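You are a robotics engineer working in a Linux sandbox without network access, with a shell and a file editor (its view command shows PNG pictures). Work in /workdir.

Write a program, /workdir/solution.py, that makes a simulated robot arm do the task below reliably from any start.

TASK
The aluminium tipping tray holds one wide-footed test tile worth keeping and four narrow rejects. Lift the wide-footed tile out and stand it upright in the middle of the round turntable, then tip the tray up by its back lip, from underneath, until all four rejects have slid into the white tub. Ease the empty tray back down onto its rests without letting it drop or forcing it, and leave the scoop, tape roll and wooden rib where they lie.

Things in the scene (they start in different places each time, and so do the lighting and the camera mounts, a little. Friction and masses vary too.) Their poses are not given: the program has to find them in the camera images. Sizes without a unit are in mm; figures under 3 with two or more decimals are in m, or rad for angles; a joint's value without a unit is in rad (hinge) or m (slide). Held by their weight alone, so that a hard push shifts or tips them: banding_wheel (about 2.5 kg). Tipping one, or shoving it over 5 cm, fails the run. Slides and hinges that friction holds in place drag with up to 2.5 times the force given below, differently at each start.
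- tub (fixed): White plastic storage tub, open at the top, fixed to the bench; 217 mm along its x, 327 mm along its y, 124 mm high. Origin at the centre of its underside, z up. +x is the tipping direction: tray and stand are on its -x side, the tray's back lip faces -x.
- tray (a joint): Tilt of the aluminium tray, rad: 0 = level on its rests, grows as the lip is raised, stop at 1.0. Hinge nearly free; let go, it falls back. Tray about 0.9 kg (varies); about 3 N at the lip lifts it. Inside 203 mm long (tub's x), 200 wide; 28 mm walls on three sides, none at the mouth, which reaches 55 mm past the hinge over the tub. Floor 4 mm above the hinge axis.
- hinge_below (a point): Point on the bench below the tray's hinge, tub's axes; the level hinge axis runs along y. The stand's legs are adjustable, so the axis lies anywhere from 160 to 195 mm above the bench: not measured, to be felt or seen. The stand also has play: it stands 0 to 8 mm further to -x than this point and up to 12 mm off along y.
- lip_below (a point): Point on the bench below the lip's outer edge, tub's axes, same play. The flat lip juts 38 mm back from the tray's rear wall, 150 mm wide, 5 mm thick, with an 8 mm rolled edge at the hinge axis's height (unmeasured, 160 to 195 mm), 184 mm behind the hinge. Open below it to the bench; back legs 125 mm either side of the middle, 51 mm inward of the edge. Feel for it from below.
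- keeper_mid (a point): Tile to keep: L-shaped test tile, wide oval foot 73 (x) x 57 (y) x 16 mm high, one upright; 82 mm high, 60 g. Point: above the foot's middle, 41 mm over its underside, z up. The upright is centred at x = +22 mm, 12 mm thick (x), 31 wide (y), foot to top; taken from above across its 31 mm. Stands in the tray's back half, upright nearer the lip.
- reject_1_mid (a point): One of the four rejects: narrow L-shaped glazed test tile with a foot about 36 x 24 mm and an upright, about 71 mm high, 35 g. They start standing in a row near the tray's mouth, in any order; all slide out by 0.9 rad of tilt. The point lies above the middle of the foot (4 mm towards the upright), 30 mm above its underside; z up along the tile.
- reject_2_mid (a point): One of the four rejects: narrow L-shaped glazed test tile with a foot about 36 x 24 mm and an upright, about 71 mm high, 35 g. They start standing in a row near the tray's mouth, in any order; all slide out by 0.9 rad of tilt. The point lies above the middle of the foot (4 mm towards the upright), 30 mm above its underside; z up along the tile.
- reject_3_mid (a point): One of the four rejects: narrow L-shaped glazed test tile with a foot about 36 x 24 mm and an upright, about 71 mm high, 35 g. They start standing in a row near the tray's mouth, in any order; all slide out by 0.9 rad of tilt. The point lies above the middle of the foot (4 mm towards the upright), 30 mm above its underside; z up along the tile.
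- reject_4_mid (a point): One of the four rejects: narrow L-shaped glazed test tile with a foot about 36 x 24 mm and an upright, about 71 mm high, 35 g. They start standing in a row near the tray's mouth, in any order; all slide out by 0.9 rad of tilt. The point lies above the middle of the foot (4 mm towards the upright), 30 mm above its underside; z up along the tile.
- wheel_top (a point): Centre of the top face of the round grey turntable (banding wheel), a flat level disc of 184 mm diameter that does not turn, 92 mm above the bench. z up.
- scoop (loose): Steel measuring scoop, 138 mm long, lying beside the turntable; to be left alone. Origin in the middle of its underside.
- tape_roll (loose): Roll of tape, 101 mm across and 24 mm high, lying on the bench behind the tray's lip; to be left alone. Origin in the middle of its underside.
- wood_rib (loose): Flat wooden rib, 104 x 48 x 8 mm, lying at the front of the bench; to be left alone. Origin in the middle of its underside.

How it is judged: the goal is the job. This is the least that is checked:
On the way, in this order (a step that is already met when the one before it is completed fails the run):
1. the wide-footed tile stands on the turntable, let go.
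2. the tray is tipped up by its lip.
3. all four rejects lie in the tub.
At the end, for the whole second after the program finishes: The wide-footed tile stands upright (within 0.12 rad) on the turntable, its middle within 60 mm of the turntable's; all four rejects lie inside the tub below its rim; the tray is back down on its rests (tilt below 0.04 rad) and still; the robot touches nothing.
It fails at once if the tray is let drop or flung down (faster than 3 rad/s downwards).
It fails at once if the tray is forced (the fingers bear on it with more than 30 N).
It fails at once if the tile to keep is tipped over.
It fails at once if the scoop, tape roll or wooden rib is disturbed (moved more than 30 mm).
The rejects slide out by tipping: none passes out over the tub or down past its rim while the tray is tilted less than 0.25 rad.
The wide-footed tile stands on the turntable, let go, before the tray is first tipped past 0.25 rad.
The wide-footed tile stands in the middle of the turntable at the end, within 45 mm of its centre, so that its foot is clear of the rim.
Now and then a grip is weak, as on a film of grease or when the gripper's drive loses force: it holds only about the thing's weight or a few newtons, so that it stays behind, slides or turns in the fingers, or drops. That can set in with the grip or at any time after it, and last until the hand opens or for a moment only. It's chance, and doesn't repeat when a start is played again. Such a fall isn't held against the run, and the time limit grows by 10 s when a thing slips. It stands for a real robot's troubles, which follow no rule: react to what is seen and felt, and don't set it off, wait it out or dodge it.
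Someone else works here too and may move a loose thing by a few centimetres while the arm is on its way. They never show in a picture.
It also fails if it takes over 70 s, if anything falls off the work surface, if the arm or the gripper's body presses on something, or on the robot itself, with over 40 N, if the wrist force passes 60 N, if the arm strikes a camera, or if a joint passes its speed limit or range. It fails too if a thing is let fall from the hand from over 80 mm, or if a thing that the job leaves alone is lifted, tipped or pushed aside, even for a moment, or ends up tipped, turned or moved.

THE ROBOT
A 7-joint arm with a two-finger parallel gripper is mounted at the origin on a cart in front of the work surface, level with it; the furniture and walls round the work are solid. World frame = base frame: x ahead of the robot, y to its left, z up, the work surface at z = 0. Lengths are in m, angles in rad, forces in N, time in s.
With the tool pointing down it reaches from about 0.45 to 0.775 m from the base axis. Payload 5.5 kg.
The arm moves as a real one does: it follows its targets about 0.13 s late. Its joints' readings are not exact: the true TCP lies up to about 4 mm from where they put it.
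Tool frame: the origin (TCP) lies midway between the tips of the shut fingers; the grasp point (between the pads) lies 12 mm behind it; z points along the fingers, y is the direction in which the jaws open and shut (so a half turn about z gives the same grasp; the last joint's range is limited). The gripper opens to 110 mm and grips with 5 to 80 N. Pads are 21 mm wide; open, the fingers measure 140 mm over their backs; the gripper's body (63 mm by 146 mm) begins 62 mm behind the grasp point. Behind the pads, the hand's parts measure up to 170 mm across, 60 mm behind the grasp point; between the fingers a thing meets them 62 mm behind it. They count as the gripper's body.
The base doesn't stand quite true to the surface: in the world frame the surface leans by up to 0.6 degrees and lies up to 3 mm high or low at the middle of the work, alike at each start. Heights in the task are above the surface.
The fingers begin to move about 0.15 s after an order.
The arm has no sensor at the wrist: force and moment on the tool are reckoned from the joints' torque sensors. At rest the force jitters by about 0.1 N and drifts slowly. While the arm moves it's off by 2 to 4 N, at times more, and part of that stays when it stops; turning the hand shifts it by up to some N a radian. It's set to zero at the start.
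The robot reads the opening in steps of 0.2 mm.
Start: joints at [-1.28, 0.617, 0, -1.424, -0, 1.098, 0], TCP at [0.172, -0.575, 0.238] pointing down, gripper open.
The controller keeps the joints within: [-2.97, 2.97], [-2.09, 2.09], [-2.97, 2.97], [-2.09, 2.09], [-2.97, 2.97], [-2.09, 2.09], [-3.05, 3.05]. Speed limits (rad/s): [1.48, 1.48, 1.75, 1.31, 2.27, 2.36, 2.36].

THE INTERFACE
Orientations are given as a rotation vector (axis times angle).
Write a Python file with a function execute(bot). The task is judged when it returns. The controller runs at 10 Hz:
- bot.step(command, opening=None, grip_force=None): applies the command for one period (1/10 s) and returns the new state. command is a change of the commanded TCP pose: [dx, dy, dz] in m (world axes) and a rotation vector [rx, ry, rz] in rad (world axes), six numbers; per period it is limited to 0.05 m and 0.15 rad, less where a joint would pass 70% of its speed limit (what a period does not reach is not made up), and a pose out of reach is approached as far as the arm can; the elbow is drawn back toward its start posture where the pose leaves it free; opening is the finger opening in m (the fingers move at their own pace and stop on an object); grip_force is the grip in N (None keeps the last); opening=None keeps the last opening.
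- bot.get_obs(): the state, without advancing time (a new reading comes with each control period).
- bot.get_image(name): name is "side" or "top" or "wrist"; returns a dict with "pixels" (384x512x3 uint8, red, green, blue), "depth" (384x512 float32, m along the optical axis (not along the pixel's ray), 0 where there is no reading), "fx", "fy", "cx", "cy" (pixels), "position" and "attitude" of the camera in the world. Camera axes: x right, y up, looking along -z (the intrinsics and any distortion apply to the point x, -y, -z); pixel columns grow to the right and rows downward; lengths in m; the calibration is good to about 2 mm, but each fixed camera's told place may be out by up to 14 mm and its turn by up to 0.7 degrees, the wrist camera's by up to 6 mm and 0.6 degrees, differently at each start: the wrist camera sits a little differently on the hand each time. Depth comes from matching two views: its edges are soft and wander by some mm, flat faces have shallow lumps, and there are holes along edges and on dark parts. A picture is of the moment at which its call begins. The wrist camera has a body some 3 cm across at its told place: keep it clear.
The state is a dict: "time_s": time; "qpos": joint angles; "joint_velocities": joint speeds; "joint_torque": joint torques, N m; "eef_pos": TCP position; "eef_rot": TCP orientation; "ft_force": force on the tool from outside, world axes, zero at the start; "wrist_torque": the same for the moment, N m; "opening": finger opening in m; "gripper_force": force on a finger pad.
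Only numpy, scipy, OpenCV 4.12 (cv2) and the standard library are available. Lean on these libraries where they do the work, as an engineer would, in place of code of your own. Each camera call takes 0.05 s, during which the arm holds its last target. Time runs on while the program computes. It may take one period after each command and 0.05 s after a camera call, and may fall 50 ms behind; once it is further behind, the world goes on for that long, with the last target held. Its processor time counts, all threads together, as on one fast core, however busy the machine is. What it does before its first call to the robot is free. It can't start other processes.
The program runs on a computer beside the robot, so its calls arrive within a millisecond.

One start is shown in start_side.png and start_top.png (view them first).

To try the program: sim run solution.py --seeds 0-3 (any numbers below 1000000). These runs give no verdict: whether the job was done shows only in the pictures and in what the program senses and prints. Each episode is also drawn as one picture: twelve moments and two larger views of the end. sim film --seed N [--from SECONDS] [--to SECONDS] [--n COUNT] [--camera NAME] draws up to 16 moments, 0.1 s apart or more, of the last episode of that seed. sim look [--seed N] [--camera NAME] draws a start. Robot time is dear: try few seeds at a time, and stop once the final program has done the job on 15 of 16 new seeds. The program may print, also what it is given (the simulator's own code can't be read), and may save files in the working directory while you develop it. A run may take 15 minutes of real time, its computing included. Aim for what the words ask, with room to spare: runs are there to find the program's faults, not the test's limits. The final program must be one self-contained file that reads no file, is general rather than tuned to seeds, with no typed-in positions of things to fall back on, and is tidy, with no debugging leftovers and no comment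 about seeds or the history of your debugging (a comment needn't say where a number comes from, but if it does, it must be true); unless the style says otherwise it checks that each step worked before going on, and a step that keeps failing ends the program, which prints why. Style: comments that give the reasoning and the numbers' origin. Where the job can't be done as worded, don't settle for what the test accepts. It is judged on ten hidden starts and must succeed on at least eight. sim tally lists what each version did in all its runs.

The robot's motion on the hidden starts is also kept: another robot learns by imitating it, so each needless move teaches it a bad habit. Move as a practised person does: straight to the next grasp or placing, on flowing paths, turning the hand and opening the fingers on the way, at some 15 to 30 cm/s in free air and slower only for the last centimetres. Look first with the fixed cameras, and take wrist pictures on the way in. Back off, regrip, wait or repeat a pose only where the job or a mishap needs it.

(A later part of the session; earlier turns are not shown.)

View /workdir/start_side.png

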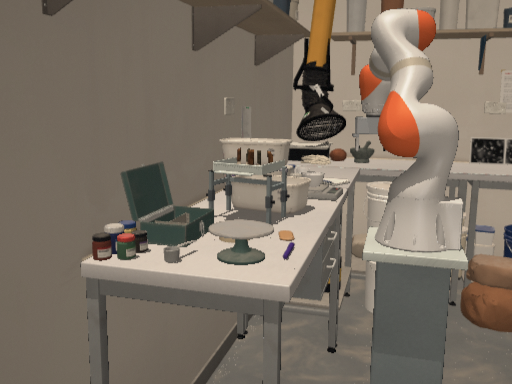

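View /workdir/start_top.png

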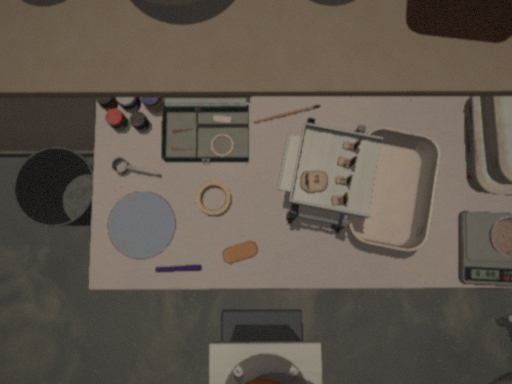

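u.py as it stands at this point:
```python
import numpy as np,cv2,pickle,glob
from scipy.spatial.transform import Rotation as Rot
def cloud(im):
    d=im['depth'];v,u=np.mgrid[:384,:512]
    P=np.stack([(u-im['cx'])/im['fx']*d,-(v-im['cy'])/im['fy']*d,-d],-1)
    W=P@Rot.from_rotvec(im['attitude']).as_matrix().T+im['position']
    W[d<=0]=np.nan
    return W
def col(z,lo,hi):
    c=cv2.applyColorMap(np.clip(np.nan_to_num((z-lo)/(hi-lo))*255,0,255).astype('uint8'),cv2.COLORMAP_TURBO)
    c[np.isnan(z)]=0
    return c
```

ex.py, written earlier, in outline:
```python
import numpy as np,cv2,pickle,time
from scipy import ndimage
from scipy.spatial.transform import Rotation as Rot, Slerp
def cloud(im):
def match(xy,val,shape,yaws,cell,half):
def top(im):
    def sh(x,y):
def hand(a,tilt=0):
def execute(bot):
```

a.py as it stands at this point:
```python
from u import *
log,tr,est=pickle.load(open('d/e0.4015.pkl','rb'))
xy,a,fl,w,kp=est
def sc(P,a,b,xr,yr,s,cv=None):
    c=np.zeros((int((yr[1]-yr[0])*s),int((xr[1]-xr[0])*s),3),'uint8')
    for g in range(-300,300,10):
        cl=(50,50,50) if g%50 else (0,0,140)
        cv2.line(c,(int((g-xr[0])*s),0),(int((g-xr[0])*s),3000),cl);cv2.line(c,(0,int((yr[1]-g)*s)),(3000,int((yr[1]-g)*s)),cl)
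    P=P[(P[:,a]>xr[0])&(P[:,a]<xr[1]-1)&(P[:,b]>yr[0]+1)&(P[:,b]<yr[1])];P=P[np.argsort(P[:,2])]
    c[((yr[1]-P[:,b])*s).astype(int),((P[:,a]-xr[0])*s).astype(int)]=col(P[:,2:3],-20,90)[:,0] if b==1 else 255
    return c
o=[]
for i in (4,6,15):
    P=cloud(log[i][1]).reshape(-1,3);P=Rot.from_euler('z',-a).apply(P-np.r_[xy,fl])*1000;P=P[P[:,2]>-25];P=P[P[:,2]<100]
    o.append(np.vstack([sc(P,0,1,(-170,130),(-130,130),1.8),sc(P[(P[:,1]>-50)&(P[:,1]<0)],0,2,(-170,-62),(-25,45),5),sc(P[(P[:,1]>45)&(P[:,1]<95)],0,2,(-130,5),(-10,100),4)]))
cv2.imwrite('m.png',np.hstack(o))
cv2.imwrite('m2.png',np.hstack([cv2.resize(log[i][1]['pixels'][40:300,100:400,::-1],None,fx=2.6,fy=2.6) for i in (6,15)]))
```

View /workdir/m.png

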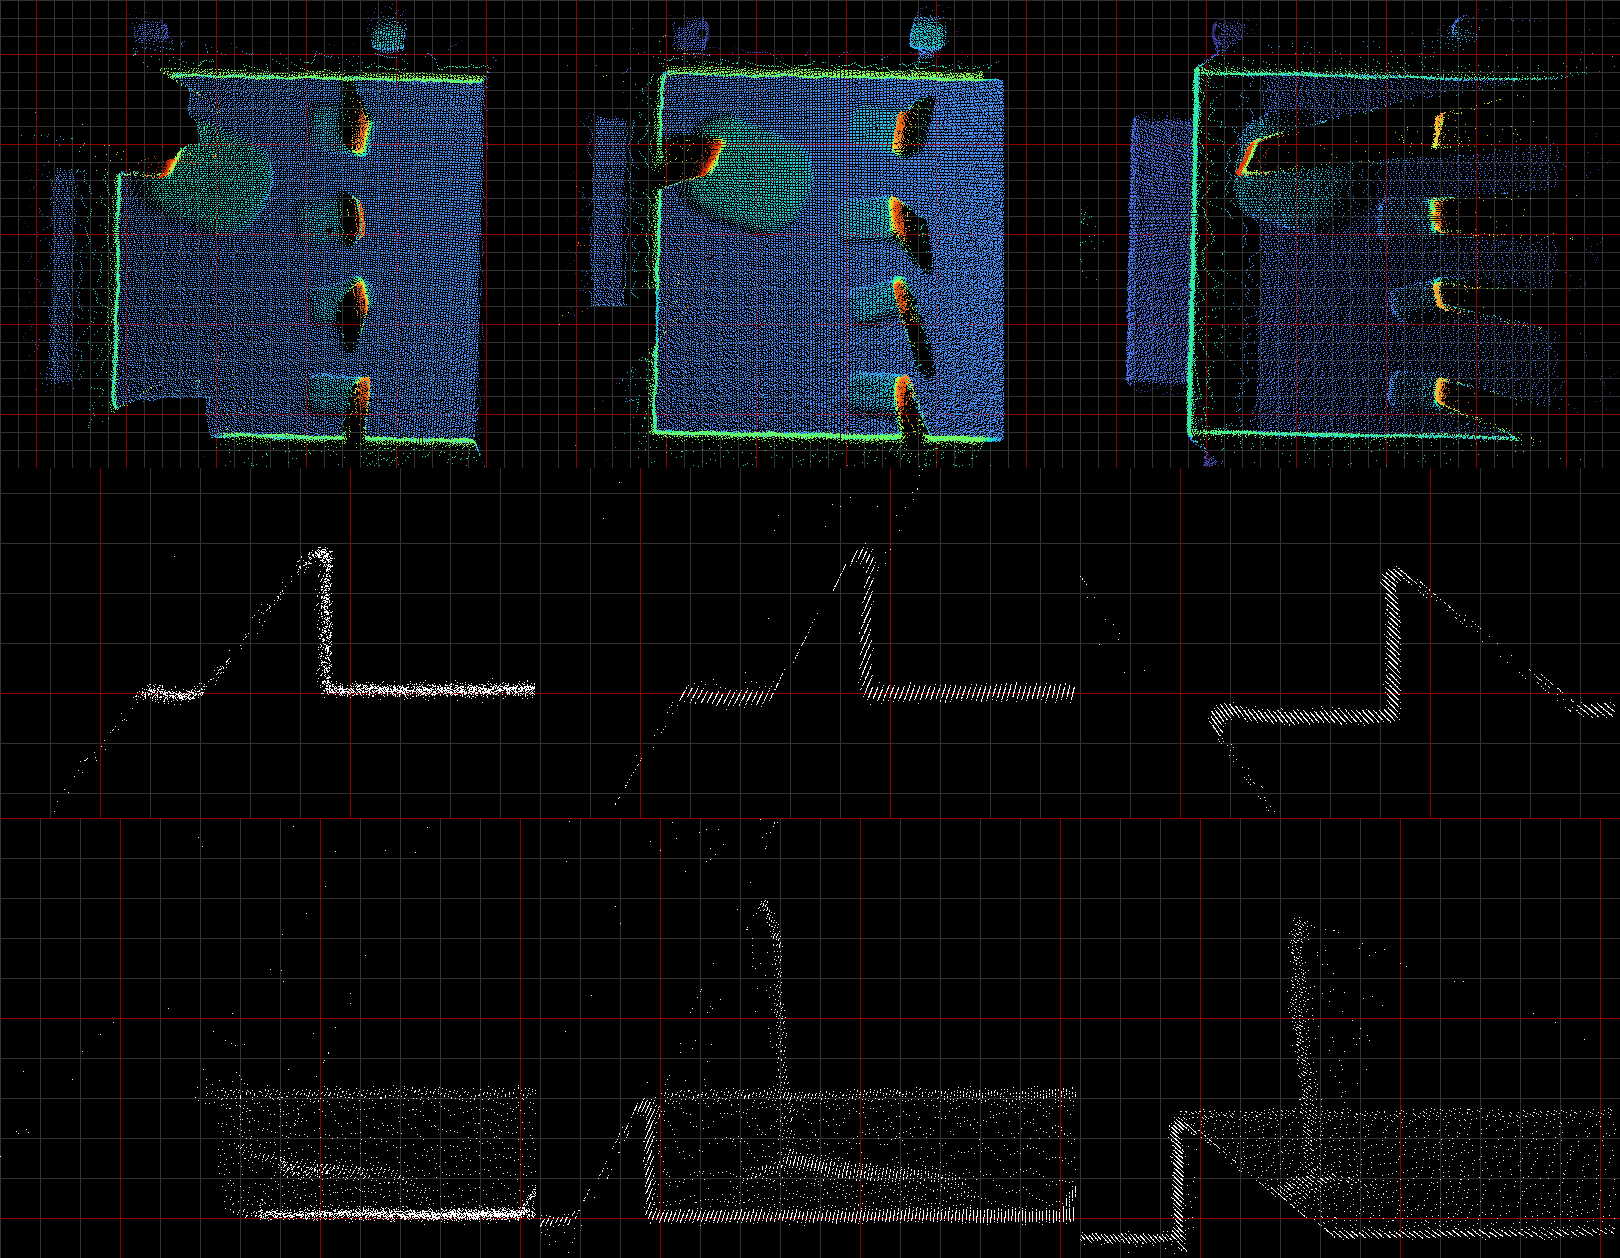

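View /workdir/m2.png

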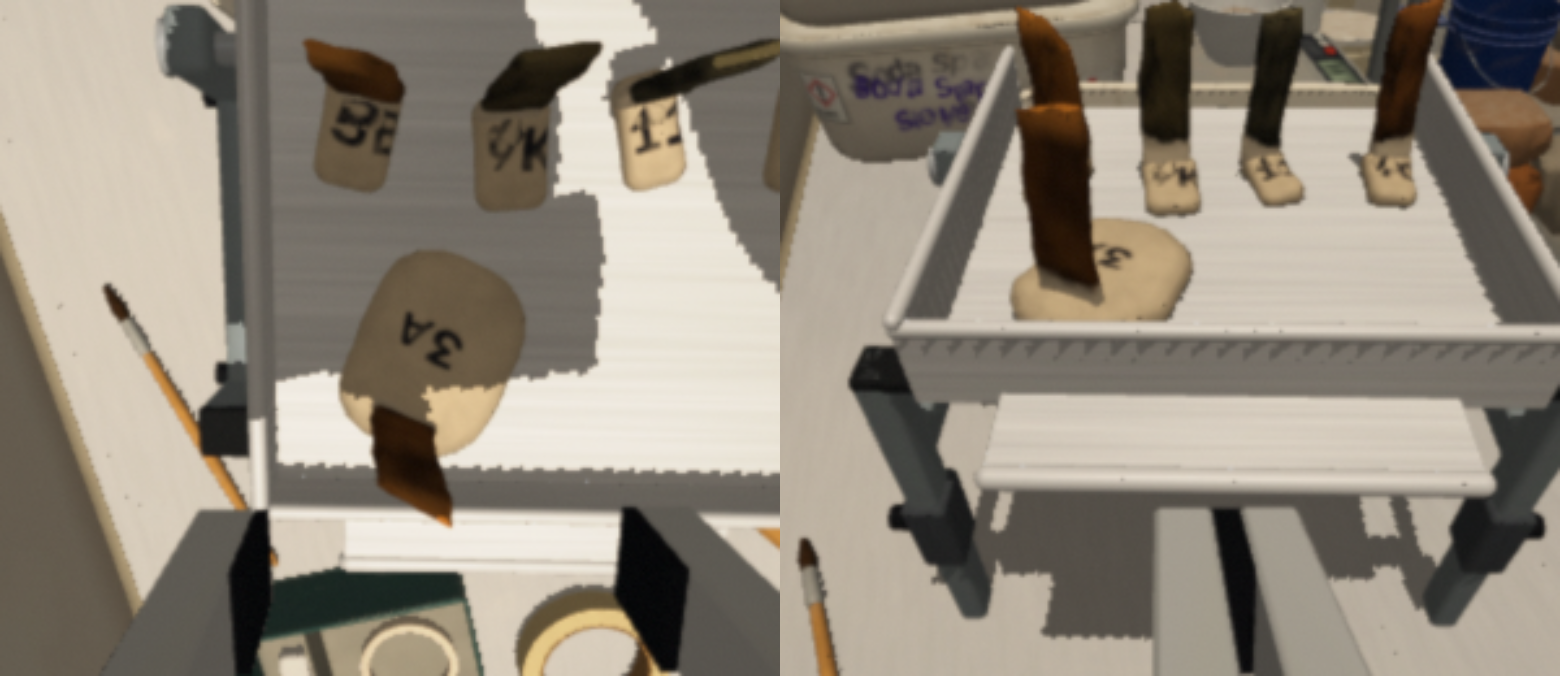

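```bash
cd /workdir; cat > a.py <<'E'
from u import *
from ex import match
def sc(P,a,b,xr,yr,s):
    c=np.zeros((int((yr[1]-yr[0])*s),int((xr[1]-xr[0])*s),3),'uint8')
    for g in range(-300,300,10):
        cl=(50,50,50) if g%50 else (0,0,140)
        cv2.line(c,(int((g-xr[0])*s),0),(int((g-xr[0])*s),3000),cl);cv2.line(c,(0,int((yr[1]-g)*s)),(3000,int((yr[1]-g)*s)),cl)
    P=P[(P[:,a]>xr[0])&(P[:,a]<xr[1]-1)&(P[:,b]>yr[0]+1)&(P[:,b]<yr[1])];P=P[np.argsort(P[:,2])]
    for dx in(0,1):c[((yr[1]-P[:,b])*s).astype(int),((P[:,a]-xr[0])*s).astype(int)+dx]=col(P[:,2:3],-10,90)[:,0]
    return c
rows=[]
for f in sorted(glob.glob('d/e*')):
  log,tr,est=pickle.load(open(f,'rb'))
  xy,a,fl,w,kp=est
  o=[]
  for i in (4,5,6,15):
    P=cloud(log[i][1]).reshape(-1,3);P=P[np.hypot(*(P[:,:2]-kp).T)<.07];P=P[(P[:,2]>fl-.02)&(P[:,2]<fl+.1)]
    z0=np.percentile(P[:,2],20)
    if i<15:
        F=P[(P[:,2]-z0>.005)&(P[:,2]-z0<.018)]
        s,c,b=match(F[:,:2],np.ones(len(F)),lambda x,y:((abs(x/.0365)**2.5+abs(y/.0285)**2.5<1)*1.),a+np.pi+np.arange(-.6,.6,.02),.002,.045);print(s,c,b-a-np.pi)
        zz=z0
    Q=Rot.from_euler('z',-b).apply(P-np.r_[c,zz])*1000;Q=Q[(abs(Q[:,0])<42)&(abs(Q[:,1])<33)]
    o.append(np.vstack([sc(Q,0,1,(-45,45),(-35,35),4.4),np.hstack([sc(Q,0,2,(0,45),(-5,90),4.4),sc(Q[Q[:,0]>5],1,2,(-22.5,22.5),(-5,90),4.4)])]))
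  rows.append(np.hstack(o))
cv2.imwrite('m.png',np.vstack(rows))
E
python3 a.py
```

View /workdir/m.png

```text
781.0 [ 0.48411869 -0.03174415] -0.05999999999999961
770.0 [ 0.48428229 -0.03137741] -0.05999999999999961
774.0 [ 0.48408756 -0.03099184] -0.05999999999999961
740.0 [ 0.66255465 -0.12307441] -0.31999999999999984
772.0 [ 0.66312534 -0.12305008] -0.31999999999999984
775.0 [ 0.66418433 -0.12291963] -0.31999999999999984
```

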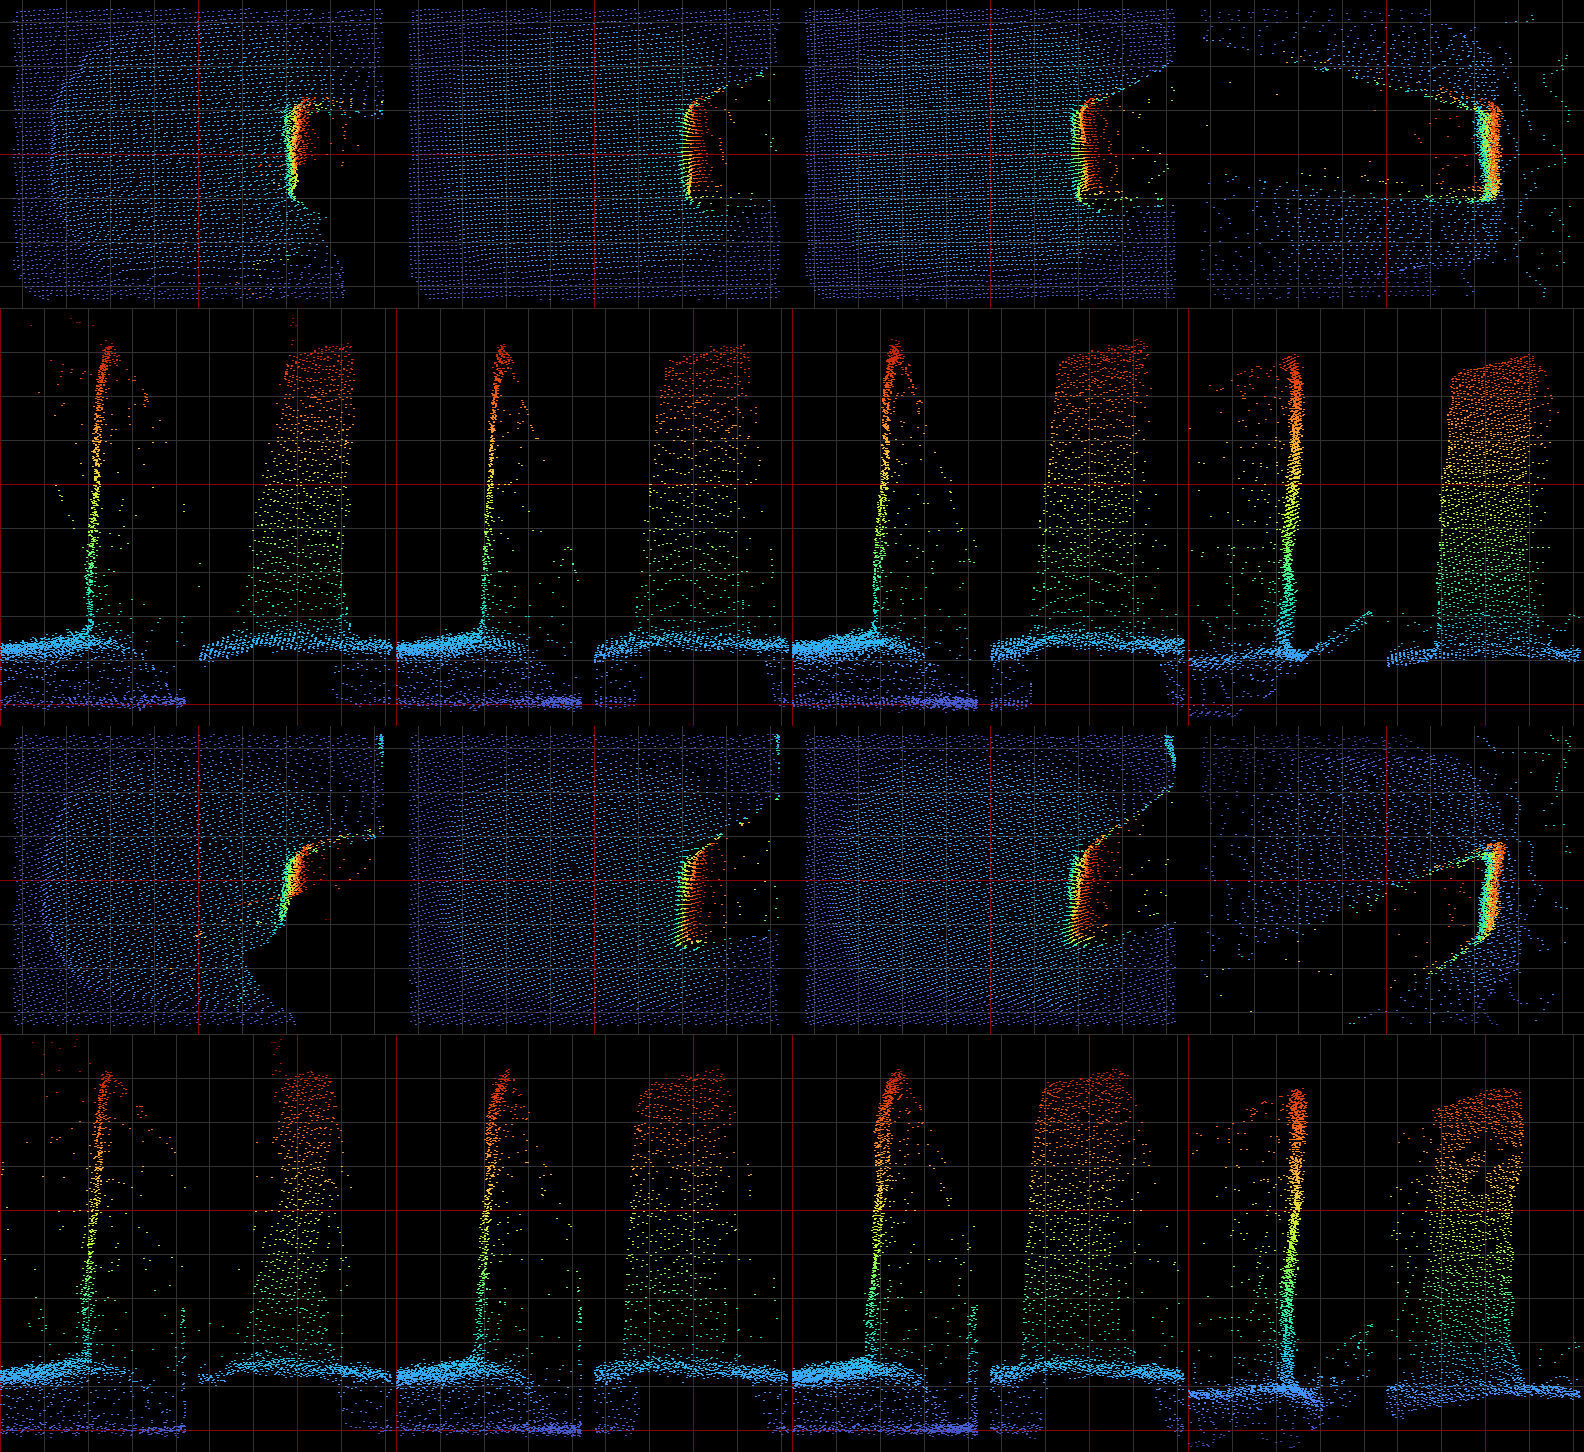

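```bash
cd /workdir; cat > solution.py <<'E'
"""Stand the wide-footed tile on the turntable, then tip the rejects into the tub.

The overhead camera gives the layout to about 3 cm. The wrist camera, checked
against the fingers, refines each target while the hand is on its way there.
The wrist force drifts by as much as the tray weighs at its lip, so heights are
seen and force serves as a guard.

A hand pose is (x, y, z, yaw, pitch): yaw is the heading of the hand's camera
side, and pitch swings the fingers from straight down towards that heading.
A place (of the tray, the tile, the turntable) is (x, y, z, yaw).
Units are m, rad, N and s. Sizes are the task's unless said otherwise.
"""
import cv2
import numpy as np
from scipy.optimize import least_squares
from scipy.spatial.transform import Rotation

cv2.setNumThreads(1)  # processor time counts for all threads together

# The tray. Its origin is the middle of the hinge axis, x points to the mouth.
FLOOR = 0.004
MOUTH = 0.055
REAR_WALL = -0.149     # 203 mm inside, plus 1 mm to the middle of the sheet
SIDE_WALL = 0.101
WALL_HEIGHT = 0.028
LIP_ARM = 0.184        # hinge to rolled edge
LIP_ROLL = 0.004       # radius of the rolled edge
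LIP_HALF_WIDTH = 0.075

# The tile to keep. Its place is under the upright, heading towards the toe.
FOOT_HALF = (0.0365, 0.0285)
UPRIGHT_OFFSET = 0.022
TILE_HEIGHT = 0.082

WHEEL_RADIUS = 0.092
WHEEL_HEIGHT = 0.092

# The hand.
FINGER_HALF_WIDTH = 0.0105
GRASP_POINT = 0.012    # behind the fingertips; so the pads are 24 mm long
GRASP_HEIGHT = 0.042   # tips 14 mm above the tray's walls, 40 mm down the upright
OPEN = 0.080           # 25 mm to spare on either side of the upright
EMPTY = 0.012          # an opening well under the upright's width
GRIP = 20.0            # ample for 60 g, and the pads slide before 60 N builds up

# Tipping.
FULL_TILT = 0.93       # the rejects are out by 0.9; the stop is at 1.0
CLEAR_TILT = -0.06     # on this part of the arc the fingers are 1 cm under the lip
OVERLAP = 0.022        # fingertips past the rolled edge, short of the rear wall
TRAY_FORCE = 18.0      # above 3 N of load plus drift, below the 30 N allowed

# Motion.
PERIOD = 0.1
CRUISE = 0.28
ACCELERATION = 0.6
# Metres per unit of each pose coordinate: at cruise the hand turns 1.3 rad/s,
# within the controller's 0.15 rad a period.
METRIC = np.array([1, 1, 1, 0.22, 0.22])
UP = np.array([0, 0, 1.0, 0, 0])
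ATTEMPTS = 4


class Failure(Exception):
    """A step that cannot be completed; the message says why."""


# ------------------------------------------------------------------ geometry

def wrap(angle):
    return (angle + np.pi) % (2 * np.pi) - np.pi


def hand_rotation(pose):
    return Rotation.from_euler("ZY", [pose[3], np.pi - pose[4]])


def to_local(points, place):
    return (points - place[:3]) @ Rotation.from_euler("z", place[3]).as_matrix()


def to_world(point, place):
    return Rotation.from_euler("z", place[3]).apply(point) + place[:3]


def near(points, centre, radius):
    return points[np.hypot(*(points[:, :2] - centre[:2]).T) < radius]


def between(values, low, high):
    return (values > low) & (values < high)


def fit_plane(points, tolerances):
    """Coefficients of z = ax + by + c, dropping outliers at each tolerance."""
    design = np.c_[points[:, :2], np.ones(len(points))]
    plane = np.array([0, 0, np.median(points[:, 2])])
    for tolerance in tolerances:
        inliers = abs(design @ plane - points[:, 2]) < tolerance
        plane = np.linalg.lstsq(design[inliers], points[inliers, 2], rcond=None)[0]
    return plane


def match_shape(xy, votes, shape, reach, yaws, cell):
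    """Slide and turn a plan-view shape over voting points.

    Returns the best (x, y, yaw) and the mean vote under the shape there.
    """
    corner = xy.min(axis=0) - reach
    size = ((xy.max(axis=0) + reach - corner) / cell).astype(int) + 2
    index = np.ravel_multi_index(np.rint((xy - corner) / cell).astype(int).T, size)
    counts = np.maximum(np.bincount(index, minlength=size.prod()), 1)
    grid = (np.bincount(index, votes, size.prod()) / counts).reshape(size).astype("f4")
    half = int(reach / cell)
    x, y = np.mgrid[-half:half + 1, -half:half + 1] * cell
    best, best_score = None, -np.inf
    for yaw in yaws:
        c, s = np.cos(yaw), np.sin(yaw)
        kernel = shape(c * x + s * y, c * y - s * x).astype("f4")
        scores = cv2.matchTemplate(grid, kernel / kernel.sum(), cv2.TM_CCORR)
        _, score, _, (column, row) = cv2.minMaxLoc(scores)
        if score > best_score:
            best = np.r_[corner + (np.array([row, column]) + half) * cell, yaw]
            best_score = score
    return best, best_score


# The tray's shapes are drawn about the middle of its floor, to keep them small.
TRAY_MIDDLE = (MOUTH + REAR_WALL) / 2
TRAY_HALF = (MOUTH - REAR_WALL) / 2


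def tray_outline(x, y):
    body = (abs(x) < TRAY_HALF) & (abs(y) < SIDE_WALL)
    lip = between(x + TRAY_MIDDLE, -LIP_ARM - LIP_ROLL, 0) & (abs(y) < LIP_HALF_WIDTH)
    return body | lip


def wall_distance(x, y):
    rear = np.hypot(x + TRAY_HALF, np.maximum(abs(y) - SIDE_WALL, 0))
    side = np.hypot(abs(y) - SIDE_WALL, np.maximum(abs(x) - TRAY_HALF, 0))
    return np.minimum(rear, side)


def foot_outline(x, y):
    """A slightly squarish oval, as the foot looks in the wrist pictures."""
    return abs(x / FOOT_HALF[0]) ** 2.5 + abs(y / FOOT_HALF[1]) ** 2.5 < 1


def wheel_outline(x, y):
    return np.hypot(x, y) < WHEEL_RADIUS


def tray_from_middle(middle, floor):
    place = np.array([middle[0], middle[1], floor - FLOOR, middle[2]])
    return np.r_[to_world([-TRAY_MIDDLE, 0, 0], place), middle[2]]


# ---------------------------------------------------------------- perception

def point_cloud(image, max_step):
    """World points of a picture, without those smeared across depth edges."""
    depth = image["depth"]
    step = cv2.morphologyEx(depth, cv2.MORPH_GRADIENT, np.ones((3, 3), np.uint8))
    rows, columns = np.nonzero((depth > 0) & (step < max_step))
    d = depth[rows, columns]
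    local = np.c_[(columns - image["cx"]) / image["fx"] * d,
                  (image["cy"] - rows) / image["fy"] * d, -d]
    return Rotation.from_rotvec(image["attitude"]).apply(local) + image["position"]


def survey(image):
    """Rough places of tray, tile and turntable, and the bench's height."""
    points = point_cloud(image, max_step=np.inf)
    # Only what is ahead of the cart, within reach and below the shelf matters.
    points = points[between(points[:, 0], 0.3, 0.85) & (abs(points[:, 1]) < 0.55)
                    & between(points[:, 2], -0.05, 0.35)]
    # Heights are taken from the bench as seen, which cancels the camera's error.
    bench = fit_plane(points[::7], (0.03, 0.012, 0.007))
    points[:, 2] -= points[:, :2] @ bench[:2] + bench[2]

    # The tray is the only broad thing between the tub's rim and the tiles' tops.
    high = points[between(points[:, 2], 0.148, 0.24)]
    if len(high) < 1000:
        raise Failure("the overhead camera shows no tray")
    high = near(high, np.median(high, axis=0), 0.2)
    middle, score = match_shape(high[:, :2], np.ones(len(high)), tray_outline, 0.165,
                                np.arange(-np.pi, np.pi, 0.05), 0.005)
    if score < 0.7:
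        raise Failure("the overhead camera shows nothing of the tray's shape")
    floor = np.median(near(high, middle, 0.09)[:, 2])
    tray = tray_from_middle(middle, floor)

    # The thin uprights blur away from up here, but the wide foot stands out.
    local = to_local(high, tray)
    back = high[between(local[:, 0], REAR_WALL + 0.01, TRAY_MIDDLE)
                & (abs(local[:, 1]) < SIDE_WALL - 0.01)]
    foot, _ = match_shape(back[:, :2], np.clip(back[:, 2] - floor, -0.01, 0.016),
                          foot_outline, 0.04, [tray[3]], 0.004)
    tile = np.array([foot[0], foot[1], floor, tray[3]])
    tile[:3] = to_world([-UPRIGHT_OFFSET, 0, 0], tile)

    level = points[abs(points[:, 2] - WHEEL_HEIGHT) < 0.012]
    centre, score = match_shape(level[:, :2], np.ones(len(level)), wheel_outline,
                                0.096, [0], 0.004)
    if score < 0.7:
        raise Failure("the overhead camera shows no turntable")
    return tray, tile, np.array([centre[0], centre[1], WHEEL_HEIGHT, 0])


def mount_error(points, opening):
    """Shift that puts the open fingers, seen in the tool frame, where they are."""
    errors = []
    for side in (-1, 1):
        finger = points[between(points[:, 1] * side - opening / 2, -0.012, 0.025)
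                        & between(points[:, 2], -0.05, -0.008)]
        if len(finger) < 300:
            raise Failure("the wrist camera does not see the fingers")
        x, y, z = finger.T * np.array([[1], [side], [1]])
        # The inner face shows the pad, the bare finger, and the step between.
        inner = between(x - np.percentile(x, 25), 0.005, 0.017)
        pad = np.median(y[inner & (z > -0.017)])
        bare = np.median(y[inner & (z < -0.036)])
        pad_end = np.median(z[inner & (abs(y - (pad + bare) / 2) < 0.0007)])
        flank = np.median(x[between(y - bare, 0.003, 0.008)])
        errors.append([-FINGER_HALF_WIDTH - flank, side * (opening / 2 - pad),
                       -2 * GRASP_POINT - pad_end])
    # A face lost in a depth hole leaves that axis as told.
    return np.clip(np.nan_to_num(np.mean(errors, axis=0)), -0.008, 0.008)


def support_height(points, guess):
    """Height of the level surface that most of the points near `guess` lie on."""
    heights = points[abs(points[:, 2] - guess) < 0.012, 2]
    if len(heights) < 200:
        return None
    counts, edges = np.histogram(heights, 12, (guess - 0.012, guess + 0.012))
    return np.median(heights[abs(heights - edges[counts.argmax()] - 0.001) < 0.003])


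def refine_tray(points, tray):
    """The level tray's place from its walls, or None if too little shows."""
    points = near(points, to_world([TRAY_MIDDLE, 0, 0], tray), 0.19)
    floor = support_height(near(points, to_world([REAR_WALL, 0, 0], tray), 0.09),
                           tray[2] + FLOOR)
    if floor is None:
        return None
    # This band of heights passes over the tiles' feet.
    walls = points[between(points[:, 2] - floor, 0.018, WALL_HEIGHT - 0.001), :2]
    if len(walls) < 200:
        return None
    walls = walls[::len(walls) // 1500 + 1]
    middle, _ = match_shape(walls, np.ones(len(walls)),
                            lambda x, y: wall_distance(x, y) < 0.005, 0.125,
                            tray[3] + np.linspace(-0.08, 0.08, 5), 0.004)

    def local(fit):
        return ((walls - fit[:2]) @ Rotation.from_euler("z", fit[2]).as_matrix()[:2, :2]).T

    middle = least_squares(lambda fit: wall_distance(*local(fit)), middle,
                           loss="cauchy", f_scale=0.002, max_nfev=12).x
    x, y = local(middle)
    on_rear = (abs(x + TRAY_HALF) < 0.003) & (abs(y) < SIDE_WALL - 0.01)
    on_side = (abs(abs(y) - SIDE_WALL) < 0.003) & (abs(x) < TRAY_HALF - 0.01)
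    if min(on_rear.sum(), on_side.sum()) < 30:
        return None
    return tray_from_middle(middle, floor)


def refine_wheel(points, eye, wheel):
    """The turntable's place from a wrist picture, or None if too little shows."""
    top = support_height(near(points, wheel, WHEEL_RADIUS), wheel[2])
    if top is None:
        return None
    # Rays that end on the disc vote for it and rays that pass its level vote
    # against, so the part hidden by the hand does not pull the fit aside.
    points = points[::3]
    points = points[points[:, 2] < top + 0.004]
    crossing = eye + (points - eye) * ((top - eye[2]) / (points[:, 2:] - eye[2]))
    around = np.hypot(*(crossing[:, :2] - wheel[:2]).T) < WHEEL_RADIUS + 0.07
    votes = np.where(points[around, 2] > top - 0.006, 1.0, -1.0)
    centre, score = match_shape(crossing[around, :2], votes, wheel_outline, 0.096, [0], 0.003)
    return np.array([centre[0], centre[1], top, 0]) if score > 0.4 else None


def find_tile(points, guess, radius=0.11):
    """The place of the tile standing near `guess`, or None if it is not seen so."""
    points = near(points, guess, radius)
    support = support_height(points, guess[2])
    if support is None:
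        return None
    low = points[between(points[:, 2] - support, -0.004, 0.018)]
    votes = np.where(low[:, 2] - support > 0.005, 1.0, -1.0)
    foot, score = match_shape(low[:, :2], votes, foot_outline, 0.04,
                              np.arange(0, np.pi, 0.2), 0.003)
    if score < 0.55:  # a reject's foot fills only a quarter of the outline
        return None
    # Above the walls, nothing but its own upright stands over the foot.
    face = near(points, foot, 0.036)
    face = face[between(face[:, 2] - support, 0.036, 0.072), :2]
    if len(face) < 60:
        return None
    along, across, centre, _ = cv2.fitLine(face.astype("f4") * 1000, cv2.DIST_HUBER, 0, 0.01, 0.01)[[0, 1, 2, 3], 0]
    edge = np.array([along, across])
    normal = np.array([-across, along])
    if normal @ (foot[:2] - face.mean(axis=0)) < 0:
        normal = -normal
    ends = np.percentile(face @ edge, [3, 97])
    centre = ends.mean() * edge + np.median(face @ normal) * normal
    if np.ptp(ends) < 0.014 or np.linalg.norm(centre + UPRIGHT_OFFSET * normal - foot[:2]) > 0.013:
        return None
    return np.r_[centre, support, np.arctan2(normal[1], normal[0])]


def foot_in_hand(points, arm, above):
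    """Distance from the grasp point to the held foot's top, and that top's slope.

    Only points higher than `above` count. Returns None if no foot shows.
    """
    local = arm.to_tool(points[points[:, 2] > above])
    # The foot's toe half, wherever it can have slid or swung to in the fingers.
    local = local[between(local[:, 0], -0.042, -0.010) & (abs(local[:, 1]) < 0.016)
                  & between(local[:, 2], 0.0, 0.085)]
    if len(local) < 300:
        return None
    a, b, c = fit_plane(local, (0.02, 0.005, 0.002))
    return np.array([(c + GRASP_POINT) / np.sqrt(1 + a * a + b * b), np.arctan(a)])


def read_tipped_tray(points, tray):
    """The tray's tilt, from its lip, and whether anything still lies in it."""
    x, y, z = to_local(near(points, tray, 0.25), tray).T
    angle = np.arctan2(z, -x)
    lip = (between(np.hypot(x, z), -REAR_WALL + 0.01, LIP_ARM - 0.006)
           & (abs(y) < LIP_HALF_WIDTH - 0.01) & between(angle, -0.1, 1.1))
    if lip.sum() < 100:
        raise Failure("the wrist camera has lost sight of the lip")
    tilt = np.median(angle[lip]) - 0.0025 / 0.168  # the lip's top is 2.5 mm off the axis
    along = x * np.cos(tilt) - z * np.sin(tilt)
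    height = x * np.sin(tilt) + z * np.cos(tilt) - FLOOR
    inside = (between(along, REAR_WALL + 0.02, MOUTH) & (abs(y) < SIDE_WALL - 0.01)
              & between(height, 0.012, 0.08))
    return tilt, inside.sum() > 40


# -------------------------------------------------------------------- motion

def plan(start, route):
    """Poses one period apart along a route, and the distance left at each.

    A route is a list of (pose, top speed on the way to it, corner rounding).
    """
    corners = np.array([start] + [leg[0] for leg in route]) * METRIC
    path, limits = [corners[0]], [route[0][1]]
    t = np.linspace(0, 1, 12)[:, None]
    for i, (_, speed, rounding) in enumerate(route[:-1], 1):
        back, ahead = corners[i - 1] - corners[i], corners[i + 1] - corners[i]
        room = min(rounding, np.linalg.norm(path[-1] - corners[i]))
        enter = back * min(1, room / (np.linalg.norm(back) + 1e-9))
        leave = ahead * min(1, rounding / (np.linalg.norm(ahead) + 1e-9))
        path.extend(corners[i] + (1 - t) ** 2 * enter + t ** 2 * leave)
        limits.extend(np.linspace(speed, route[i][1], len(t)))
    path = np.array(path + [corners[-1]])
    limits.append(route[-1][1])

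    length = np.r_[0, np.cumsum(np.linalg.norm(np.diff(path, axis=0), axis=1))]
    s, ds = np.linspace(0, max(length[-1], 1e-4), int(length[-1] / 0.002) + 5, retstep=True)
    path = np.column_stack([np.interp(s, length, column) for column in path.T])
    bend = np.linalg.norm(np.gradient(np.gradient(path, ds, axis=0), ds, axis=0), axis=1)
    squared = np.minimum(np.interp(s, length, limits) ** 2, 1.5 * ACCELERATION / (bend + 1e-6))
    squared[[0, -1]] = 0
    # The fastest profile that can still reach and leave every limit.
    speed = np.sqrt((squared + 2 * ACCELERATION * abs(s[:, None] - s)).min(axis=1))
    time = np.r_[0, np.cumsum(2 * ds / (speed[1:] + speed[:-1]))]
    ticks = np.linspace(0, time[-1], int(np.ceil(time[-1] / PERIOD)) + 1)[1:]
    poses = np.column_stack([np.interp(ticks, time, column) for column in path.T])
    return poses / METRIC, s[-1] - np.interp(ticks, time, s)


class Arm:
    """Absolute moves and wrist pictures on top of the incremental interface."""

    def __init__(self, bot):
        self.bot = bot
        self.state = bot.get_obs()
        # The controller's target, as far as it is known.
        self.target = np.array(self.state["eef_pos"])
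        self.target_rotation = Rotation.from_rotvec(self.state["eef_rot"])
        heading = self.target_rotation.apply([-1, 0, 0])
        self.pose = np.r_[self.target, np.arctan2(heading[1], heading[0]), 0]
        self.last_move = np.zeros(2)
        self.opening = None
        self.correction = np.zeros(5)
        self.mount = np.zeros(3)
        self.eye = None
        picture = point_cloud(bot.get_image("wrist"), max_step=0.015)
        self.mount = mount_error(self.to_tool(picture), self.state["opening"])

    @property
    def force(self):
        return np.array(self.state["ft_force"])

    def to_tool(self, points):
        return (points - self.state["eef_pos"]) @ Rotation.from_rotvec(self.state["eef_rot"]).as_matrix()

    def look(self):
        """World points from the wrist camera, without the hand's own."""
        self.state = self.bot.get_obs()
        image = self.bot.get_image("wrist")
        shift = Rotation.from_rotvec(self.state["eef_rot"]).apply(self.mount)
        self.eye = image["position"] + shift
        points = point_cloud(image, max_step=0.015) + shift
        x, y, z = self.to_tool(points).T
        fingers = ((abs(x) < FINGER_HALF_WIDTH + 0.004) & (z < 0.004)
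                   & between(abs(y) - self.state["opening"] / 2, -0.004, 0.022))
        body = (z < -0.06) & (abs(x) < 0.04) & (abs(y) < 0.09)
        return points[~fingers & ~body]

    def step(self, pose):
        rotation = hand_rotation(pose)
        shift = pose[:3] - self.target
        turn = (rotation * self.target_rotation.inv()).as_rotvec()
        self.state = self.bot.step(np.r_[shift, turn], self.opening, GRIP)
        self.pose, self.target, self.target_rotation = pose, pose[:3].copy(), rotation

        # The arm trails by 1.3 periods. If it is further behind, the controller
        # has cut a command short, and the next one has to make up for it.
        move = np.linalg.norm([shift, turn], axis=1)
        slack = 1.5 * np.maximum(move, self.last_move) + [0.002, 0.01]
        self.last_move = move
        behind = self.state["eef_pos"] - self.target
        self.target += behind * max(0, 1 - slack[0] / (np.linalg.norm(behind) + 1e-9))
        behind = (Rotation.from_rotvec(self.state["eef_rot"]) * rotation.inv()).as_rotvec()
        excess = max(0, 1 - slack[1] / (np.linalg.norm(behind) + 1e-9))
        self.target_rotation = Rotation.from_rotvec(behind * excess) * rotation

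    def hold(self, periods=1):
        for _ in range(periods):
            self.step(self.pose)

    def travel(self, route, looks=(), gate=0.0):
        """Follow a route, yielding (distance left, wrist points or None) each period.

        A picture is taken as the distance left passes each of `looks`. The
        caller may set `correction`, which is eased into the rest of the route;
        the last `gate` metres are only entered once that has been done.
        """
        self.correction = np.zeros(5)
        applied = np.zeros(5)
        due = sorted(looks)
        for pose, left in zip(*plan(self.pose, route)):
            while True:
                wanted = (self.correction - applied) * METRIC
                size = np.linalg.norm(wanted)
                change = wanted / METRIC * min(0.6, 0.015 / (size + 1e-9))
                applied += change
                if left > gate or size < (0.008 if left > 0 else 0.002):
                    break
                self.step(self.pose + change)
            self.step(pose + applied)
            points = None
            if due and left <= due[-1]:
                due = [distance for distance in due if distance < left]
                points = self.look()
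            yield left, points

    def move(self, route):
        for _ in self.travel(route):
            pass

    def set_fingers(self, opening):
        """Open or shut the fingers and wait until they have stopped."""
        self.opening = opening
        self.hold(2)  # they start 0.15 s after the order
        for _ in range(15):
            before = self.state["opening"]
            self.hold()
            if abs(self.state["opening"] - before) < 0.001:
                return


# ------------------------------------------------------------------- the job

class Job:
    def __init__(self, bot):
        self.tray, self.tile, self.wheel = survey(bot.get_image("top"))
        self.arm = Arm(bot)
        self.registered = False

    def log(self, message):
        print(f"{self.arm.state['time_s']:5.1f} s  {message}")

    def update_tray(self, points):
        tray = refine_tray(points, self.tray)
        if tray is None:
            return False
        if not self.registered:
            # The overhead camera is out by about as much at the turntable.
            self.wheel[:3] += tray[:3] - self.tray[:3]
            self.registered = True
        self.tray = tray
        return True

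    def grasp_pose(self):
        # The last joint's angle is the hand's bearing less its yaw: keep it in range.
        bearing = np.arctan2(self.tile[1], self.tile[0])
        yaw = bearing - np.clip(wrap(bearing - self.tile[3]), -2.95, 2.95)
        return np.r_[self.tile[:2], self.tile[2] + GRASP_HEIGHT, yaw, 0]

    def reach_for_tile(self):
        """Bring the open fingers down either side of the upright."""
        arm = self.arm
        arm.opening = OPEN
        grasp = self.grasp_pose()
        depth = TILE_HEIGHT - GRASP_HEIGHT
        # From 8 cm over the upright the camera sees it ahead of the fingers.
        route = [(grasp + (depth + 0.08) * UP, CRUISE, 0.06),
                 (grasp + depth * UP, 0.16, 0.01), (grasp, 0.10, 0)]
        seen = False
        # The last picture is late, in case someone has moved the tile meanwhile.
        for left, points in arm.travel(route, looks=(0.17, 0.11, 0.065), gate=depth + 0.005):
            if points is None:
                continue
            if not self.registered:
                self.update_tray(points)
            tile = find_tile(points, self.tile)
            seen = tile is not None
            if seen:
                self.tile = tile
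                arm.correction = self.grasp_pose() - grasp
            elif left <= 0.065:
                break
        return seen

    def run(self):
        arm = self.arm
        if not self.reach_for_tile():
            raise Failure("no tile")
        self.log(f"tile {self.tile} tray {self.tray} corr {arm.correction} mount {arm.mount}")
        arm.set_fingers(0.0)
        ref = foot_in_hand(arm.look(), arm, self.tile[2] + 0.005)
        self.log(f"grip {arm.state['opening']} {arm.state['gripper_force']} {ref}")
        height = arm.state["eef_pos"][2] - self.tile[2]

        def place_pose(slid):
            place = np.r_[self.wheel[:3], self.tray[3]]
            return np.r_[to_world([-UPRIGHT_OFFSET, 0, height + slid], place), self.tray[3], 0]

        place = place_pose(0)
        lifted = arm.pose + 0.065 * UP
        above = place + 0.05 * UP
        clear = lifted + (above - lifted) * 0.35
        clear[2] = lifted[2]
        route = [(lifted, 0.2, 0.035), (clear, CRUISE, 0.1), (above, CRUISE, 0.035),
                 (place + 0.012 * UP, 0.12, 0.003), (place, 0.04, 0)]
        total = plan(arm.pose, route)[1][0]
        slid = 0
        for left, points in arm.travel(route, looks=(total - 0.04, 0.14, 0.07), gate=0.015):
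            if arm.state["opening"] < EMPTY:
                raise Failure("dropped")
            if points is not None:
                now = foot_in_hand(points, arm, (self.tile[2] if left > 0.2 else self.wheel[2]) + 0.005)
                if left < 0.2:
                    wheel = refine_wheel(points, arm.eye, self.wheel)
                    self.log(f"wheel {wheel} {self.wheel}")
                    if wheel is not None:
                        self.wheel = wheel
                    slid = (now - ref)[0]
                    arm.correction = place_pose(slid) - place
                self.log(f"hand {now - ref}")
        arm.set_fingers(OPEN)

        under = self.lip_pose(CLEAR_TILT)
        entry = self.lip_pose(CLEAR_TILT, -0.05)
        route = [(arm.pose + 0.065 * UP, 0.2, 0.03), (entry, CRUISE, 0.04), (under, 0.10, 0)]
        total = plan(arm.pose, route)[1][0]
        for left, points in arm.travel(route, looks=(total - 0.04, 0.13, 0.075), gate=0.035):
            if left < total - 0.09:
                arm.opening = 0.0
            if points is not None:
                if left > 0.15:
                    self.log(f"stands {find_tile(points, self.wheel)}")
                else:
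                    self.log(f"tray {self.update_tray(points)} {self.tray}")
                    arm.correction = self.lip_pose(CLEAR_TILT) - under
        arc = [(self.lip_pose(t), 0.04 if t < 0.04 else 0.12, 0.004) for t in np.linspace(CLEAR_TILT, FULL_TILT, 23)[1:]]
        arm.move(arc)
        arm.hold()
        self.log(f"{read_tipped_tray(arm.look(), self.tray)}")
        arc = [(self.lip_pose(t), 0.035 if -0.04 < t < 0.05 else 0.15, 0.004) for t in np.linspace(FULL_TILT, CLEAR_TILT, 23)[1:]]
        arm.move(arc + [(self.lip_pose(CLEAR_TILT, -0.03), 0.15, 0)])
        arm.hold()
        self.log(f"{read_tipped_tray(arm.look(), self.tray)}")

    def lip_pose(self, tilt, overlap=OVERLAP):
        """The pose in which the shut fingers' upper flank carries the rolled edge."""
        slope = 0.55 + 0.6 * max(tilt, 0)
        along = np.array([np.cos(slope), 0, -np.sin(slope)])
        normal = np.array([np.sin(slope), 0, np.cos(slope)])
        edge = np.array([-LIP_ARM * np.cos(tilt), 0, LIP_ARM * np.sin(tilt)])
        tip = edge - (LIP_ROLL + FINGER_HALF_WIDTH) * normal + overlap * along
        return np.r_[to_world(tip, self.tray), wrap(self.tray[3]), np.pi / 2 - slope]


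def execute(bot):
    try:
        Job(bot).run()
    except Failure as failure:
        print(f"Stopped: {failure}")
E
cat > tail.py <<'E'

# ---- dev recorder
import pickle as _pk, traceback as _tb
np.set_printoptions(precision=4,suppress=True,linewidth=170)
_execute=execute
class _Rec:
    def __init__(s,b): s.b=b;s.im=[];s.tr=[]
    def get_obs(s): return s.b.get_obs()
    def get_image(s,n):
        o=s.b.get_obs();i=s.b.get_image(n);s.im.append((n,i,o));return i
    def step(s,c,opening=None,grip_force=None):
        o=s.b.step(c,opening,grip_force);s.tr.append((np.array(c),opening,o));return o
def execute(bot):
    r=_Rec(bot)
    try: _execute(r)
    except Exception: print(_tb.format_exc())
    finally:
        k='%.5f'%r.im[0][1]['position'][0];print('rec',k)
        r.im.append(('top',bot.get_image('top'),bot.get_obs()))
        _pk.dump((r.im,r.tr),open('d/r%s.pkl'%k,'wb'))
E
cat > off.py <<'E'
from solution import *
import pickle,glob,time
np.set_printoptions(precision=4,suppress=True,linewidth=170)
class B:
    def get_obs(s):return s.e[2]
    def get_image(s,n):return s.e[1]
for f in sorted(glob.glob('d/e*')):
    log,tr,est=pickle.load(open(f,'rb'));t=time.time()
    tray,tile,wheel=survey(log[0][1]);print(tray,tile,wheel,time.time()-t)
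    b=B();b.e=log[1];arm=Arm(b);print(arm.mount)
    for i,e in enumerate(log[2:-1],2):
        b.e=e;t=time.time();P=arm.look();t1=time.time();a=refine_tray(P,tray);t2=time.time();k=find_tile(P,tile);t3=time.time();w=refine_wheel(P,arm.eye,wheel)
        print(i,a,k,w,np.diff([t,t1,t2,t3,time.time()]).round(3))
E
OMP_NUM_THREADS=1 python3 off.py
```

```text
[ 0.5331 -0.1106  0.1904 -1.4416] [ 0.4703  0.0032  0.1944 -1.4416] [0.4694 0.359  0.092  0.    ] 0.09019017219543457
[-0.0016 -0.0037  0.004 ]
2 None None None [0.008 0.009 0.003 0.001]
3 [ 0.5347 -0.1281  0.1849 -1.4676] None None [0.006 0.008 0.004 0.002]
4 [ 0.5349 -0.128   0.1843 -1.4679] [ 0.4777 -0.0122  0.1886 -1.5501] None [0.008 0.008 0.004 0.001]
5 [ 0.5358 -0.1281  0.184  -1.4669] [ 0.4783 -0.0119  0.1883 -1.4935] None [0.005 0.009 0.005 0.002]
6 [ 0.5357 -0.1285  0.1839 -1.4665] [ 0.4788 -0.012   0.1882 -1.4191] None [0.008 0.01  0.006 0.002]
7 [ 0.5358 -0.1284  0.1839 -1.4674] [ 0.4791 -0.0121  0.1882 -1.3934] None [0.006 0.011 0.006 0.002]
8 None None None [0.009 0.01  0.004 0.003]
9 None None [0.4787 0.3352 0.0859 0.    ] [0.006 0.002 0.002 0.005]
10 None None [0.4789 0.3383 0.0855 0.    ] [0.009 0.002 0.001 0.005]
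11 None None [0.4785 0.3372 0.0853 0.    ] [0.006 0.002 0.002 0.006]
12 None None None [0.008 0.008 0.003 0.001]
13 [ 0.5366 -0.1282  0.1836 -1.4707] None None [0.005 0.009 0.004 0.001]
14 [ 0.5359 -0.1287  0.184  -1.4731] None None [0.004 0.009 0.004 0.001]
15 [ 0.5362 -0.1288  0.184  -1.4744] None None [0.007 0.008 0.004 0.001]
[ 0.6026 -0.2144  0.1817 -1.8416] [ 0.6753 -0.1064  0.1857 -1.8416] [0.4875 0.3433 0.092  0.    ] 0.08622312545776367
[-0.0025  0.0023  0.0047]
2 None None None [0.009 0.002 0.003 0.001]
3 None None None [0.006 0.009 0.004 0.001]
4 [ 0.5989 -0.2126  0.177  -1.8088] None None [0.006 0.009 0.005 0.001]
5 [ 0.6001 -0.2131  0.1766 -1.8153] [ 0.6798 -0.1105  0.1808 -2.2206] None [0.009 0.01  0.005 0.001]
6 [ 0.5998 -0.2134  0.1766 -1.8126] [ 0.6795 -0.1109  0.1807 -2.2402] None [0.006 0.01  0.006 0.001]
7 [ 0.5999 -0.2132  0.1766 -1.8108] [ 0.6796 -0.1111  0.1808 -2.2237] None [0.009 0.01  0.006 0.002]
8 [ 0.5982 -0.209   0.1754 -1.8036] None None [0.006 0.01  0.004 0.002]
9 None None None [0.009 0.002 0.002 0.005]
10 None None [0.4815 0.3375 0.0848 0.    ] [0.006 0.002 0.001 0.005]
11 None None [0.4819 0.3382 0.0848 0.    ] [0.01  0.002 0.002 0.007]
12 None None None [0.006 0.01  0.004 0.002]
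13 [ 0.5997 -0.2127  0.176  -1.8095] [ 0.6796 -0.1084  0.1803 -2.2178] None [0.009 0.009 0.005 0.001]
14 [ 0.5995 -0.213   0.1766 -1.8122] [ 0.6796 -0.1091  0.1808 -2.2072] None [0.005 0.01  0.005 0.001]
15 [ 0.5995 -0.213   0.1766 -1.812 ] [ 0.6798 -0.1093  0.1808 -2.1949] None [0.008 0.009 0.005 0.001]
```

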